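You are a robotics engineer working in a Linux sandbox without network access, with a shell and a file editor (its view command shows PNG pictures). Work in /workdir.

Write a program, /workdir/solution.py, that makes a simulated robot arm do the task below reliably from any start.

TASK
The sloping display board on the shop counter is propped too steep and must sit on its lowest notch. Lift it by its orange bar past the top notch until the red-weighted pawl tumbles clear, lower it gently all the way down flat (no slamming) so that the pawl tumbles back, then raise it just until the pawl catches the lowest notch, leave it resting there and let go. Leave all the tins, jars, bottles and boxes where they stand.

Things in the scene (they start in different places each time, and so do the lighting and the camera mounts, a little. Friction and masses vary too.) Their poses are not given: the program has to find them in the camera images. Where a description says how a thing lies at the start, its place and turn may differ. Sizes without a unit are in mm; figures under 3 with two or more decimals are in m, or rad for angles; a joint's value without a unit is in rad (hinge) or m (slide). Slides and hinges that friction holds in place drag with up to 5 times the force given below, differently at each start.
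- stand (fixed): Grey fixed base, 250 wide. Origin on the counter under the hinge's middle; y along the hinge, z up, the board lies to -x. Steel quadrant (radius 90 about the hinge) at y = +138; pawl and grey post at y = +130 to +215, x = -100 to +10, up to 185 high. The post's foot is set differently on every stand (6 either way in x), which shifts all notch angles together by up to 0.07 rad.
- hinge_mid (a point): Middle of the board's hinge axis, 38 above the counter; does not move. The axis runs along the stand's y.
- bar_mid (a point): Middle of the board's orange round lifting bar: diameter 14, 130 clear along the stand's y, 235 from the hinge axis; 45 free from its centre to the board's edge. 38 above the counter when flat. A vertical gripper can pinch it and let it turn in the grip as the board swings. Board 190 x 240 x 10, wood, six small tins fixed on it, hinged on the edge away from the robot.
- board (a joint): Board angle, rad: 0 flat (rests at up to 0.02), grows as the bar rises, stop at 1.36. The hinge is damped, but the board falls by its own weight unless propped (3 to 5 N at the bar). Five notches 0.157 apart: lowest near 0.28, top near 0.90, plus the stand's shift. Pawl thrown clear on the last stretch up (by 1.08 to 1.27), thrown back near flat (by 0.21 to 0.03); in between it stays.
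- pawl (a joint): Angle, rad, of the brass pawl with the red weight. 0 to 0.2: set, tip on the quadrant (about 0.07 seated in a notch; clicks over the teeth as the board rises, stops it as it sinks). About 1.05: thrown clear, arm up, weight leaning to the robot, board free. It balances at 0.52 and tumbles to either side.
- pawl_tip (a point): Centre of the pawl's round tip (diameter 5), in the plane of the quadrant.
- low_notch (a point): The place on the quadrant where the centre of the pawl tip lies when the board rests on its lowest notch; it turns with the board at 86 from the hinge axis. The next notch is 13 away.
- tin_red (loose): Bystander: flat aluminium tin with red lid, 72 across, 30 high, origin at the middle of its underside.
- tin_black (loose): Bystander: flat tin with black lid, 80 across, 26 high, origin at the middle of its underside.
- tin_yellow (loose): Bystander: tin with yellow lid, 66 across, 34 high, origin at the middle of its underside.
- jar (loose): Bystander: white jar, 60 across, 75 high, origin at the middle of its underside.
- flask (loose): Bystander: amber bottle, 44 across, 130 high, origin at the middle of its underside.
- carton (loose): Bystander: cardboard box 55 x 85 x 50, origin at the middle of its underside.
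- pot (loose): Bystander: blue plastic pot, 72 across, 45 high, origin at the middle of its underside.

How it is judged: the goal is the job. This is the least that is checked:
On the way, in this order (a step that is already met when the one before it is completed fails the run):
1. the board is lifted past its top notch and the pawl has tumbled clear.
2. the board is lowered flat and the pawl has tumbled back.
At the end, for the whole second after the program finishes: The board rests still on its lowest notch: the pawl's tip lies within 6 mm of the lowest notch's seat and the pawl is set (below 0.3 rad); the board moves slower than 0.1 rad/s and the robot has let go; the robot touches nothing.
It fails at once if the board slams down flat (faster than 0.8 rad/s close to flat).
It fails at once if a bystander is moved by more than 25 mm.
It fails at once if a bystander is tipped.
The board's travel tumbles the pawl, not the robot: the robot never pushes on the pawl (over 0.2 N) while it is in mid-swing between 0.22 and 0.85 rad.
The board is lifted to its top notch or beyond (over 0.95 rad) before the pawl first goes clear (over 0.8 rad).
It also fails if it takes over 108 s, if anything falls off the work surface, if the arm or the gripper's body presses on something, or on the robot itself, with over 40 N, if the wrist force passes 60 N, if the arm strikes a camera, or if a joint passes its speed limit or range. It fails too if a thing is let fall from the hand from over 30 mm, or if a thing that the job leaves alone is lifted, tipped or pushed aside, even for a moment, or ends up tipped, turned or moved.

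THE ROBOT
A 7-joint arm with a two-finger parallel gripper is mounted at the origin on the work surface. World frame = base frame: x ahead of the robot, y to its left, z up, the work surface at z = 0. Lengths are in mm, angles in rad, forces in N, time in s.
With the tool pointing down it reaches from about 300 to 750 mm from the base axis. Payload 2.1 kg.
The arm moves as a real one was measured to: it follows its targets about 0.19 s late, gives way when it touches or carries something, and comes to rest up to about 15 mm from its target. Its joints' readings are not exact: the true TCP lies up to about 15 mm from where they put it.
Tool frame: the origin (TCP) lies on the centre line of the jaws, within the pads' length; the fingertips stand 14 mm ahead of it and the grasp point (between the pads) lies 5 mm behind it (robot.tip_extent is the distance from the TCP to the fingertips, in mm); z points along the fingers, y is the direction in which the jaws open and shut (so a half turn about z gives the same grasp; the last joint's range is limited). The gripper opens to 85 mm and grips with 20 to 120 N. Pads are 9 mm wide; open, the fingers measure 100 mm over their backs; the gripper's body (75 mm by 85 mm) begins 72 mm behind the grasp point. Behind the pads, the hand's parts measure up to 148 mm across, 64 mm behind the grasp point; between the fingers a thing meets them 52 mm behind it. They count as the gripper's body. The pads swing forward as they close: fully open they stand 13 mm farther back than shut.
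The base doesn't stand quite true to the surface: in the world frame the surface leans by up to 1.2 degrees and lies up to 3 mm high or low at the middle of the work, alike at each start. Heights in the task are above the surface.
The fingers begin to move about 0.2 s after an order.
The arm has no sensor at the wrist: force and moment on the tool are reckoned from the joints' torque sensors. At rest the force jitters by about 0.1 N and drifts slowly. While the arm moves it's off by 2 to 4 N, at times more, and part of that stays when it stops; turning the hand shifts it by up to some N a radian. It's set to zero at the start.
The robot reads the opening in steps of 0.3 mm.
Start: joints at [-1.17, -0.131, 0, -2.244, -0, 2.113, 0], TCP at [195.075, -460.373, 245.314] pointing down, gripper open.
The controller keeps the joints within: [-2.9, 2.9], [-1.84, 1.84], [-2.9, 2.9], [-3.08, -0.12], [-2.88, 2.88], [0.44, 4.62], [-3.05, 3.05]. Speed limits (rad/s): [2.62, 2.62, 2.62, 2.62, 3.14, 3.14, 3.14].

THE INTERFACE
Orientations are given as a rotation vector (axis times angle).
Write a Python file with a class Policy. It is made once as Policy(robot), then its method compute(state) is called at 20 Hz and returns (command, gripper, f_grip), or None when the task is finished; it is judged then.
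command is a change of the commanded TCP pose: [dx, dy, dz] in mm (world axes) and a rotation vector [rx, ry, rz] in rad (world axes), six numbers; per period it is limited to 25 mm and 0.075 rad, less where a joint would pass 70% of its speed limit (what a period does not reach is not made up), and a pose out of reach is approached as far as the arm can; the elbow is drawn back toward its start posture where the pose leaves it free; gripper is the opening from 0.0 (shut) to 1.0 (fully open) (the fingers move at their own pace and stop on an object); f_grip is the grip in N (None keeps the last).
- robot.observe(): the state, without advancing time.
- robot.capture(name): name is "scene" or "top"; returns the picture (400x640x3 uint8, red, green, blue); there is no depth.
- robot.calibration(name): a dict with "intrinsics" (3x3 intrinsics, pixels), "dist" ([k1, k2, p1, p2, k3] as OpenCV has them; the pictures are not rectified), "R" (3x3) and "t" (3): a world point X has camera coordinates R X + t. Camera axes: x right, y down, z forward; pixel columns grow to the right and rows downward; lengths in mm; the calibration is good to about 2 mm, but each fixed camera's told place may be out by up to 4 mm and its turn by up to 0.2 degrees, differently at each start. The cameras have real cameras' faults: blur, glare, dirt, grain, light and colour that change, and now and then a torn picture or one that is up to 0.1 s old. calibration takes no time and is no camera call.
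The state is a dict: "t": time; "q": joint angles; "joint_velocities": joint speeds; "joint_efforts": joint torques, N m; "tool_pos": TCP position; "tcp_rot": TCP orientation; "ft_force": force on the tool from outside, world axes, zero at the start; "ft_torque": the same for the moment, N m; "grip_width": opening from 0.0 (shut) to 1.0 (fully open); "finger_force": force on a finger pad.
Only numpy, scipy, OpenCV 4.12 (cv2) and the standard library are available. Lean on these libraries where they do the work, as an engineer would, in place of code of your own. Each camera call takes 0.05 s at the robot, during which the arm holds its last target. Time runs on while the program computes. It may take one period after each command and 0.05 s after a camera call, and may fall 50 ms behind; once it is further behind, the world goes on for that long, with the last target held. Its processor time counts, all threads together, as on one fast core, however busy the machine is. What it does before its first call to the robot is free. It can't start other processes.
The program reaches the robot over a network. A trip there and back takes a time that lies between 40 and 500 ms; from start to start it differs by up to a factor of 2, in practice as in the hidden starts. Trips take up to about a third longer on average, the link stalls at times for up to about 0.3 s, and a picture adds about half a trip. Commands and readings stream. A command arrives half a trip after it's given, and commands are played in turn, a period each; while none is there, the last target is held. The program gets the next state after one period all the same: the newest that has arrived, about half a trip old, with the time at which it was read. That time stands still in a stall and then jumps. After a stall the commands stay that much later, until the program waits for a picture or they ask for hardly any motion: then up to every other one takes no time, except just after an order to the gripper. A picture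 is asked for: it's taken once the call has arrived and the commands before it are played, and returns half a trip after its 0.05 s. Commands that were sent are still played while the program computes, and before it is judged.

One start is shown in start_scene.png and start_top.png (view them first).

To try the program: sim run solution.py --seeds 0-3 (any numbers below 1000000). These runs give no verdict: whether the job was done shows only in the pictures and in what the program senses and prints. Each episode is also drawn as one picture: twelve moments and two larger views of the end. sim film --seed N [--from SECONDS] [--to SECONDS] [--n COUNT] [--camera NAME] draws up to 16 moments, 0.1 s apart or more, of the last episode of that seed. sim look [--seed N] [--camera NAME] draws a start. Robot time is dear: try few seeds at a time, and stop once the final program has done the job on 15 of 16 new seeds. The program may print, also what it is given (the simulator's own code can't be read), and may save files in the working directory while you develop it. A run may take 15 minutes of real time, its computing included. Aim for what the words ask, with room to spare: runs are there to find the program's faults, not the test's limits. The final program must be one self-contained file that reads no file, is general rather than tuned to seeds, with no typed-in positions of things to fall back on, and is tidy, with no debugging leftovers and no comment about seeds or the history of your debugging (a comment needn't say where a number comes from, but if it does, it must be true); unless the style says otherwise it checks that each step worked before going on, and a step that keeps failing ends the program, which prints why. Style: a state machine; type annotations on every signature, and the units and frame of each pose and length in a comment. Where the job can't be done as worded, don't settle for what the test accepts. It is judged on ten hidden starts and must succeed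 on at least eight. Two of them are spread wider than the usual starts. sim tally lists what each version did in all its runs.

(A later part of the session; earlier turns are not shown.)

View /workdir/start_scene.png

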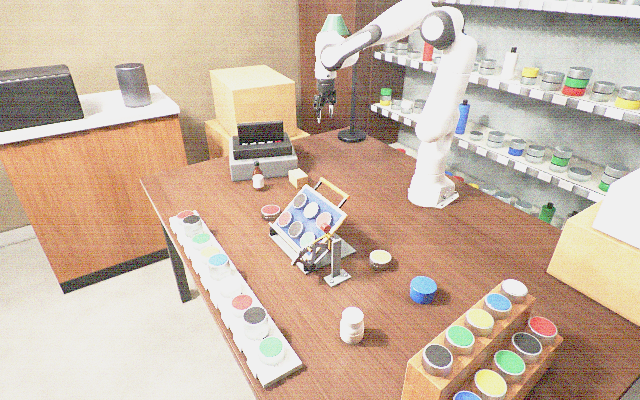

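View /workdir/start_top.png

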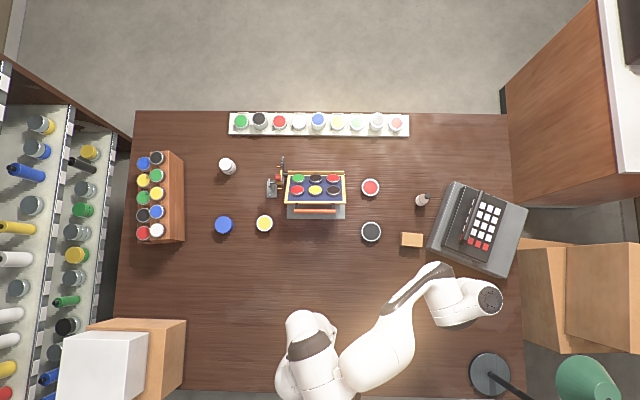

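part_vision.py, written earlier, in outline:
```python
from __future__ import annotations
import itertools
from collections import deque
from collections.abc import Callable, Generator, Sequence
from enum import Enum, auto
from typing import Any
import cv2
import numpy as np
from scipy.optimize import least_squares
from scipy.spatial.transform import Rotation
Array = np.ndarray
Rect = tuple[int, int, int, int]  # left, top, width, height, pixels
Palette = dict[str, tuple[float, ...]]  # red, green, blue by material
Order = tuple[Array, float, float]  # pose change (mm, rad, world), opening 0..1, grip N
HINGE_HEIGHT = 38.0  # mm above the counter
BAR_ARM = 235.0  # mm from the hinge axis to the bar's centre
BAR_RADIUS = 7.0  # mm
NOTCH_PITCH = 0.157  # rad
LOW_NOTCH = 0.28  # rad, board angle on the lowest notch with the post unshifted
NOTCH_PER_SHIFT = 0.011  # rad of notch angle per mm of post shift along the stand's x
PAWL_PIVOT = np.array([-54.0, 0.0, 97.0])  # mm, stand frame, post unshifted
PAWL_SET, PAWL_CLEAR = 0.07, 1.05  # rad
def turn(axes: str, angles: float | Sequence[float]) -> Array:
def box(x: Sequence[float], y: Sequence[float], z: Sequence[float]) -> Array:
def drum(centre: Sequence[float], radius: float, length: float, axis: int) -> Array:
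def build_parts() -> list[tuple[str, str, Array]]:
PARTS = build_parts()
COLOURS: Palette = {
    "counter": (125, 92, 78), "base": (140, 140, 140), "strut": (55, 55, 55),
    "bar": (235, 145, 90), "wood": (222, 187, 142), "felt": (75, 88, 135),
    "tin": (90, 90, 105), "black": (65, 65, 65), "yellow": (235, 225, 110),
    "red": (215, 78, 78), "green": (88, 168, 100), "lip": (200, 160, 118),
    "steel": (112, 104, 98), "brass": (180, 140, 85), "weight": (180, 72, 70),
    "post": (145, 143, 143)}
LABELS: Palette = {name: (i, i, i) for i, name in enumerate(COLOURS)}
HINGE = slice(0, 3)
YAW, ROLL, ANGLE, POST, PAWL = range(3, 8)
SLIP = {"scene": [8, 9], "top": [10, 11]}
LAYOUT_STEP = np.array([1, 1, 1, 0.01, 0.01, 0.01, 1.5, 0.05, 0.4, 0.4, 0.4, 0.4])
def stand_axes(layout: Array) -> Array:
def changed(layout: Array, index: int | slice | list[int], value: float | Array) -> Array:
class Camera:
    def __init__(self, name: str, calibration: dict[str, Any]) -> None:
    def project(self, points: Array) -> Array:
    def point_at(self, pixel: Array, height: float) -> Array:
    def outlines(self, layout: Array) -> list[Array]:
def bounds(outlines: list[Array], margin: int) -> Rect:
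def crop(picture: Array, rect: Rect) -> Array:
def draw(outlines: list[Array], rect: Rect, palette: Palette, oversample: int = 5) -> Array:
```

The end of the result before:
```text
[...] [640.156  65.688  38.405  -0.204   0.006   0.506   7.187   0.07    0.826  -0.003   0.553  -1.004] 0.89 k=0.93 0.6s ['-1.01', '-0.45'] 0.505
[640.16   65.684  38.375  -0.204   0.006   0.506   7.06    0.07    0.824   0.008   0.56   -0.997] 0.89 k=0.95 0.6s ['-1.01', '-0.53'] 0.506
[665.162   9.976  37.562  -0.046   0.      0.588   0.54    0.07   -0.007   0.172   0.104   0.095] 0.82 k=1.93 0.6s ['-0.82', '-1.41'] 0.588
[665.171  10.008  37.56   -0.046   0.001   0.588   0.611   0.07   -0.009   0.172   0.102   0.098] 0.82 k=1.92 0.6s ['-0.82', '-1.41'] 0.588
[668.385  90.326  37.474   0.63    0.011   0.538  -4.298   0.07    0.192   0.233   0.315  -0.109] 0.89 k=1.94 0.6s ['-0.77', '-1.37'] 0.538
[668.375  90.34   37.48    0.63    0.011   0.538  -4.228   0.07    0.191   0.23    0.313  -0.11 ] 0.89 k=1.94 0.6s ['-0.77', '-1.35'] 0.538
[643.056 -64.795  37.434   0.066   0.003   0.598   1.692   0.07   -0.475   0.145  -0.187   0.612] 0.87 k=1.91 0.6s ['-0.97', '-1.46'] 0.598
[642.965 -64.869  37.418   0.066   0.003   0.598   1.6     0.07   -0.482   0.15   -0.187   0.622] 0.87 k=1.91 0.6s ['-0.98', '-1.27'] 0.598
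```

```bash
cd /workdir; cat > part_exp.py <<'E'

import pickle,time
class Policy:
    def __init__(s,robot):
        cv2.setNumThreads(1)
        s.robot=robot;s.run=s.main();s.log=[];s.pics=[];s.open=1.;s.tag=''
    def compute(s,st):
        s.st=st
        o=next(s.run,None)
        s.log.append((s.tag,st,s.target.copy(),s.open))
        if o is None or st['t']>100:
            pickle.dump((s.log,s.pics,s.layout,s.cals),open(f'/workdir/logs/e{time.time_ns()}.pkl','wb'));return None
        return o
    def look(s):
        P={c:s.robot.capture(c.name).astype('f4') for c in s.cams};s.pics.append((s.tag,s.st,{c.name:p.astype('u1') for c,p in P.items()}));return P
    def step(s,p,w=np.zeros(3)):
        d=p-s.target;s.target=p.copy();yield np.r_[d,w],s.open,40.
    def wait(s,t):
        for _ in range(int(t*20)): yield from s.step(s.target)
    def glide(s,g,v,w=np.zeros(3)):
        a=s.target.copy();n=int(max(np.linalg.norm(g-a)/v*20*1.5,6));u=(1-np.cos(np.linspace(0,np.pi,n+1)))/2
        for i in range(n): yield from s.step(a+(g-a)*u[i+1],w*(u[i+1]-u[i]))
    def place(s,g,v):
        yield from s.glide(s.target+g-s.st['tool_pos'],v);yield from s.wait(1.)
        print(s.tag,'err',(s.st['tool_pos']-g).round(1),'sag',(s.st['tool_pos']-s.target).round(1),s.st['ft_force'].round(1))
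    def main(s):
        s.target=s.st['tool_pos'].copy();s.cals={n:s.robot.calibration(n) for n in SLIP};s.cams=[Camera(n,c) for n,c in s.cals.items()]
        L,m=locate_display(s.look());s.layout=L;S=stand_axes(L);print(L.round(3),m)
        bar=lambda a:L[HINGE]+S@(BAR_ARM*np.array([-np.cos(a),0,np.sin(a)]))
        R=turn('ZX',[L[YAW]-np.pi/2,np.pi]);w=Rotation.from_matrix(R@Rotation.from_rotvec(s.st['tcp_rot']).as_matrix().T).as_rotvec()
        b=bar(L[ANGLE]);up=np.array([0,0,1.]);s.tag='go';s.open=.65
        yield from s.glide(b+80*up,250,w);yield from s.wait(1.2)
        print('rot err',Rotation.from_matrix(R@Rotation.from_rotvec(s.st['tcp_rot']).as_matrix().T).as_rotvec())
        yield from s.place(b+50*up,60)
        s.tag='down';yield from s.place(b-8*up,60);yield from s.place(b-8*up,60)
        s.tag='pinch';s.open=0;yield from s.wait(2)
        print('pinch',s.st['tool_pos']-b,s.st['grip_width']*85,s.st['ft_force'],s.st['finger_force']);g=s.st['tool_pos'].copy();s.look()
        s.tag='open';s.open=.4;yield from s.wait(1.)
        g[2]=b[2]+45;yield from s.place(g,60);s.open=0;yield from s.place(g,60)
        s.tag='touch';f0=s.st['ft_force'][2]
        for i in range(90):
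            yield from s.step(s.target-.75*up)
            if s.st['ft_force'][2]-f0>8:break
        yield from s.wait(.8);z=s.st['tool_pos'][2];print('touch',z-b[2]-21,s.st['ft_force']);s.look()
        s.tag='back';g[2]=z+12;yield from s.place(g,60);s.open=.5;yield from s.wait(.8)
        g[2]=z-21-7;yield from s.place(g,60);yield from s.place(g,60);s.tag='grip';s.open=0;yield from s.wait(1.5)
        off=s.st['tool_pos']-b;sag=s.target-s.st['tool_pos'];a=L[ANGLE]
        for s.tag,goal in (('lift',1.31),('lower',-.02),('raise',LOW_NOTCH+NOTCH_PER_SHIFT*L[POST]+.11),('seat',LOW_NOTCH+NOTCH_PER_SHIFT*L[POST]-.03)):
            for a in np.linspace(a,goal,int(abs(goal-a)/.01)): yield from s.step(bar(a)+off+sag)
            yield from s.wait(1.);P=s.look();r=S.T@(s.st['tool_pos']-off-L[HINGE]);th=np.arctan2(r[2],-r[0]);v=measure_angle(P,changed(L,ANGLE,th))
            print(s.tag,'cmd %.3f arm %.3f seen %.3f r %.1f'%(goal,th,v,np.hypot(r[0],r[2])),(S.T@s.st['ft_force']).round(1),[pawl_evidence({c:i},changed(L,ANGLE,v)) for c,i in P.items()])
        s.tag='rel';s.open=.5;yield from s.wait(1);yield from s.glide(s.target+80*up,100);yield from s.wait(.5)
        print(measure_angle(s.look(),changed(L,ANGLE,.3)))
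E
mkdir -p logs; cat part_vision.py part_exp.py > exp.py; time sim run exp.py --seeds 1-2
cat > plot.py <<'E'
import pickle,sys,glob,numpy as np,cv2
from part_vision import *
def plot(f):
    log,pics,L,_=pickle.load(open(f,'rb'));S=stand_axes(L)
    t=np.array([e[1]['t'] for e in log]);P=np.array([e[1]['tool_pos'] for e in log]);T=np.array([e[2] for e in log]);F=np.array([e[1]['ft_force'] for e in log])@S
    rows=[('pos-target',(P-T)@S,25),('force',F,20),('pos',(P-L[HINGE])@S+[100,0,-100],160)]
    im=np.full((250*len(rows),1800,3),255,'u1');xs=lambda t_:(t_/t[-1]*1790)
    for i,(n,Y,sc) in enumerate(rows):
        for g in np.arange(-4,5)/4: cv2.line(im,(0,int(250*i+125-g*120)),(1800,int(250*i+125-g*120)),(220,)*3 if g else (0,0,0))
        cv2.putText(im,f'{n} +-{sc}',(5,250*i+40),0,.6,(0,0,0))
        for k,c in enumerate(((0,0,255),(0,160,0),(255,0,0))): cv2.polylines(im,[np.c_[xs(t),250*i+125-np.clip(Y[:,k]/sc,-1,1)*120].astype('i4')],False,c,1,cv2.LINE_AA)
    for j in range(1,len(log)):
        if log[j][0]!=log[j-1][0]: x=int(xs(t[j]));cv2.line(im,(x,0),(x,750),(150,)*3);cv2.putText(im,f'{log[j][0]} {t[j]:.0f}',(x,14+j%3*14),0,.45,(0,0,0))
    return im
fs=sys.argv[1:] or sorted(glob.glob('logs/*.pkl'))[-2:]
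cv2.imwrite('z.png',cv2.vconcat([plot(f) for f in fs]))
E
python3 plot.py
```

View /workdir/z.png

```text
seed 1: ran (57.98 s, 0.96 s of it while the program computed)
  peaks (forces smoothed over 0.04 s; joint_speed as a share of its limit): {'wrist_N': 21.77, 'joint_speed': 0.22}
  printed:
    [ 6.54065e+02 -1.37440e+01  3.73290e+01  6.30000e-02  1.20000e-02
      5.82000e-01 -7.09000e-01  7.00000e-02 -7.27000e-01  1.17000e-01
     -3.86000e-01  9.40000e-01] 0.8959923982620239
    rot err [-0.00367283 -0.00523648 -0.0046944 ]
    go err [1.1 0.7 2.1] sag [-3.8  1.4 -0.5] [0.5 0.2 0.7]
    down err [ 0.3 -0.3  1. ] sag [-3.5  1.2  0.5] [-0.6  0.3  0.6]
    down err [ 0.1 -0.1  0.6] sag [-3.5  1.1  1.1] [-0.1  0.3  0.4]
    pinch [ 1.90259703  0.07683761 -7.49949176] 11.573536299765808 [0.5302648  0.37278369 2.60887298] 44.42463576793671
    open err [ 4.5 -0.  -7.8] sag [ 2.5  1.  -7.3] [-1.   0.8  0.3]
    open err [ 1.  -0.1  0.6] sag [ 3.4  0.9 -6.7] [-0.6 -0.2  0. ]
    touch 1.6940702164468178 [-5.45449077 -0.04566008 14.14141456]
    back err [ -5.9   0.2 -11.4] sag [-9.7  1.3  5.5] [-6.1 -0.2 10.1]
    back err [ 4.9  0.2 -7.8] sag [-5.6  0.6 -1.8] [-0.6  0.  -1. ]
    back err [ 6.4  0.1 -4. ] sag [ 0.8  0.8 -5.8] [ 0.   0.5 -1.7]
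    lift cmd 1.310 arm 1.278 seen 1.278 r 237.8 [-4.2 -0.3  1.7] [1.1640411615371704, -0.13722804188728333]
    lower cmd -0.020 arm 0.004 seen 0.023 r 235.5 [-1.3  1.1  0.4] [-0.7579398155212402, -1.1187986135482788]
    raise cmd 0.382 arm 0.320 seen 0.330 r 234.7 [-0.5  1.  -4. ] [-1.2268807888031006, -1.085593819618225]
    seat cmd 0.242 arm 0.253 seen 0.264 r 234.8 [-1.5 -0.2  4.1] [-1.0032774209976196, -1.321379542350769]
    0.2669091047044649
seed 2: ran (56.23 s, 0.92 s of it while the program computed)
  peaks (forces smoothed over 0.04 s; joint_speed as a share of its limit): {'wrist_N': 23.24, 'joint_speed': 0.36}
  printed:
    [ 5.84167e+02 -2.03176e+02  3.71190e+01 -7.74000e-01 -0.00000e+00
      4.53000e-01  2.00700e+00  7.00000e-02  9.86000e-01  6.39000e-01
      8.86000e-01 -7.77000e-01] 0.8935223817825317
    rot err [-0.00845906 -0.0212393  -0.00350965]
    go err [3.4 0.1 1.1] sag [-4.6  1.9 -0.5] [-0.5 -1.5 -0.3]
    down err [ 0.7 -0.3  0.8] sag [-3.9  1.5  0.3] [-0.1 -2.3 -0.5]
    down err [ 0.2 -0.1  0.4] sag [-3.6  1.4  0.7] [-0.  -2.3 -0.7]
    pinch [ 5.18957054 -4.68067775 -7.5069367 ] 11.895023419203747 [-1.29331619 -3.53191034  1.94075127] 44.43878039717674
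    open err [ 2.   0.4 -6.7] sag [ 1.6  0.9 -7.6] [-0.4 -1.1 -0.1]
    open err [0.5 0.1 0. ] sag [ 2.1  1.  -7.6] [-0.7 -1.3 -0.3]
    touch 1.9118079466273628 [-6.61956294 -0.24725697 14.21664572]
    back err [ -5.4   0.9 -11.5] sag [-9.4  2.9  6.9] [-7.3 -0.4 10.4]
    back err [ 2.4 -1.1 -6.3] sag [-6.3  5.2 -2.1] [-1.9 -2.7 -0.9]
    back err [ 3.6 -1.2 -4.8] sag [-2.7  4.  -6.9] [-1.6 -2.4 -0.7]
    lift cmd 1.310 arm 1.279 seen 1.038 r 238.1 [-3.9 -3.5 -0.2] [1.7812159061431885, -2.1816153526306152]
    lower cmd -0.020 arm 0.006 seen 0.017 r 236.8 [-3.7 -0.1 -0.6] [-1.1505552530288696, -1.8225176334381104]
    raise cmd 0.412 arm 0.353 seen 0.361 r 235.0 [-2.6 -0.3 -5.9] [-1.0939617156982422, -2.639340400695801]
    seat cmd 0.272 arm 0.288 seen 0.296 r 235.3 [-3.5 -0.3  2.2] [-1.1073068380355835, -2.3587872982025146]
    0.2962650220284467
seed 1 drawn, picture: /workdir/pics/film_14_1.png
seed 2 drawn, picture: /workdir/pics/film_14_2.png
2 run

real	0m48.800s
user	0m0.023s
sys	0m0.004s
```

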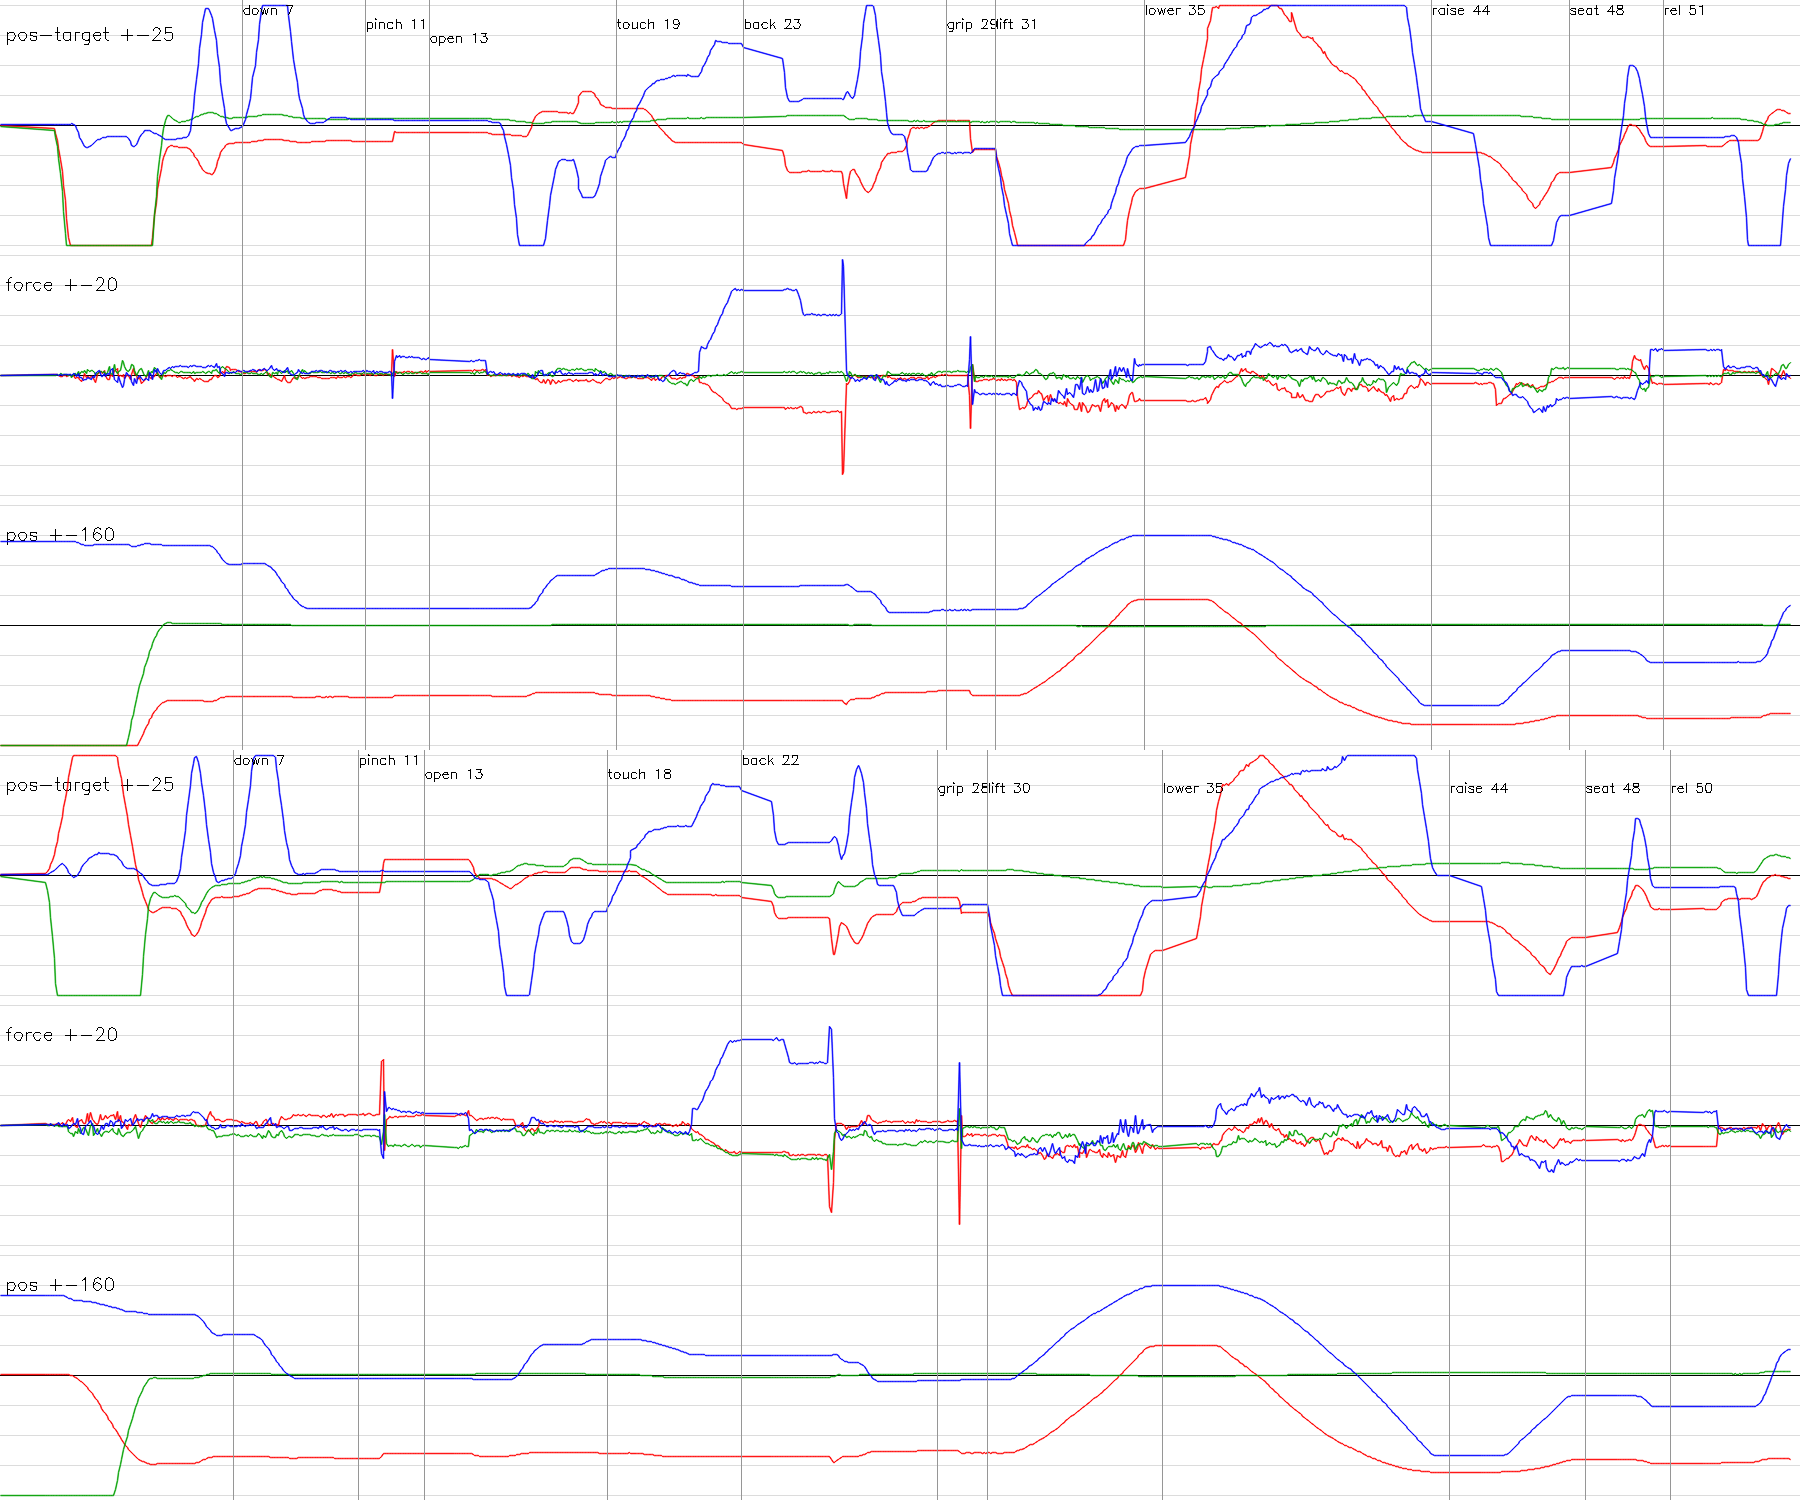

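```bash
cd /workdir; cat > pics.py <<'E'
import pickle,sys,glob,numpy as np,cv2
from part_vision import *
rows=[]
for f in sys.argv[1:] or sorted(glob.glob('logs/*.pkl'))[-2:]:
    log,pics,L,cals=pickle.load(open(f,'rb'))
    for n in SLIP:
        c=Camera(n,cals[n]).project(L[HINGE]+stand_axes(L)@[-100,30,110])[0].astype(int)
        r=[cv2.putText(cv2.resize(p[n][c[1]-65:c[1]+65,c[0]-55:c[0]+55,::-1],(286,338),interpolation=cv2.INTER_CUBIC),t,(5,15),0,.6,(255,255,255)) for t,_,p in pics[1:8]]
        rows.append(cv2.hconcat(r+[r[0]*0]*(7-len(r))))
cv2.imwrite('z.png',cv2.vconcat(rows))
E
python3 pics.py
```

View /workdir/z.png

View /workdir/pics/film_14_2.png

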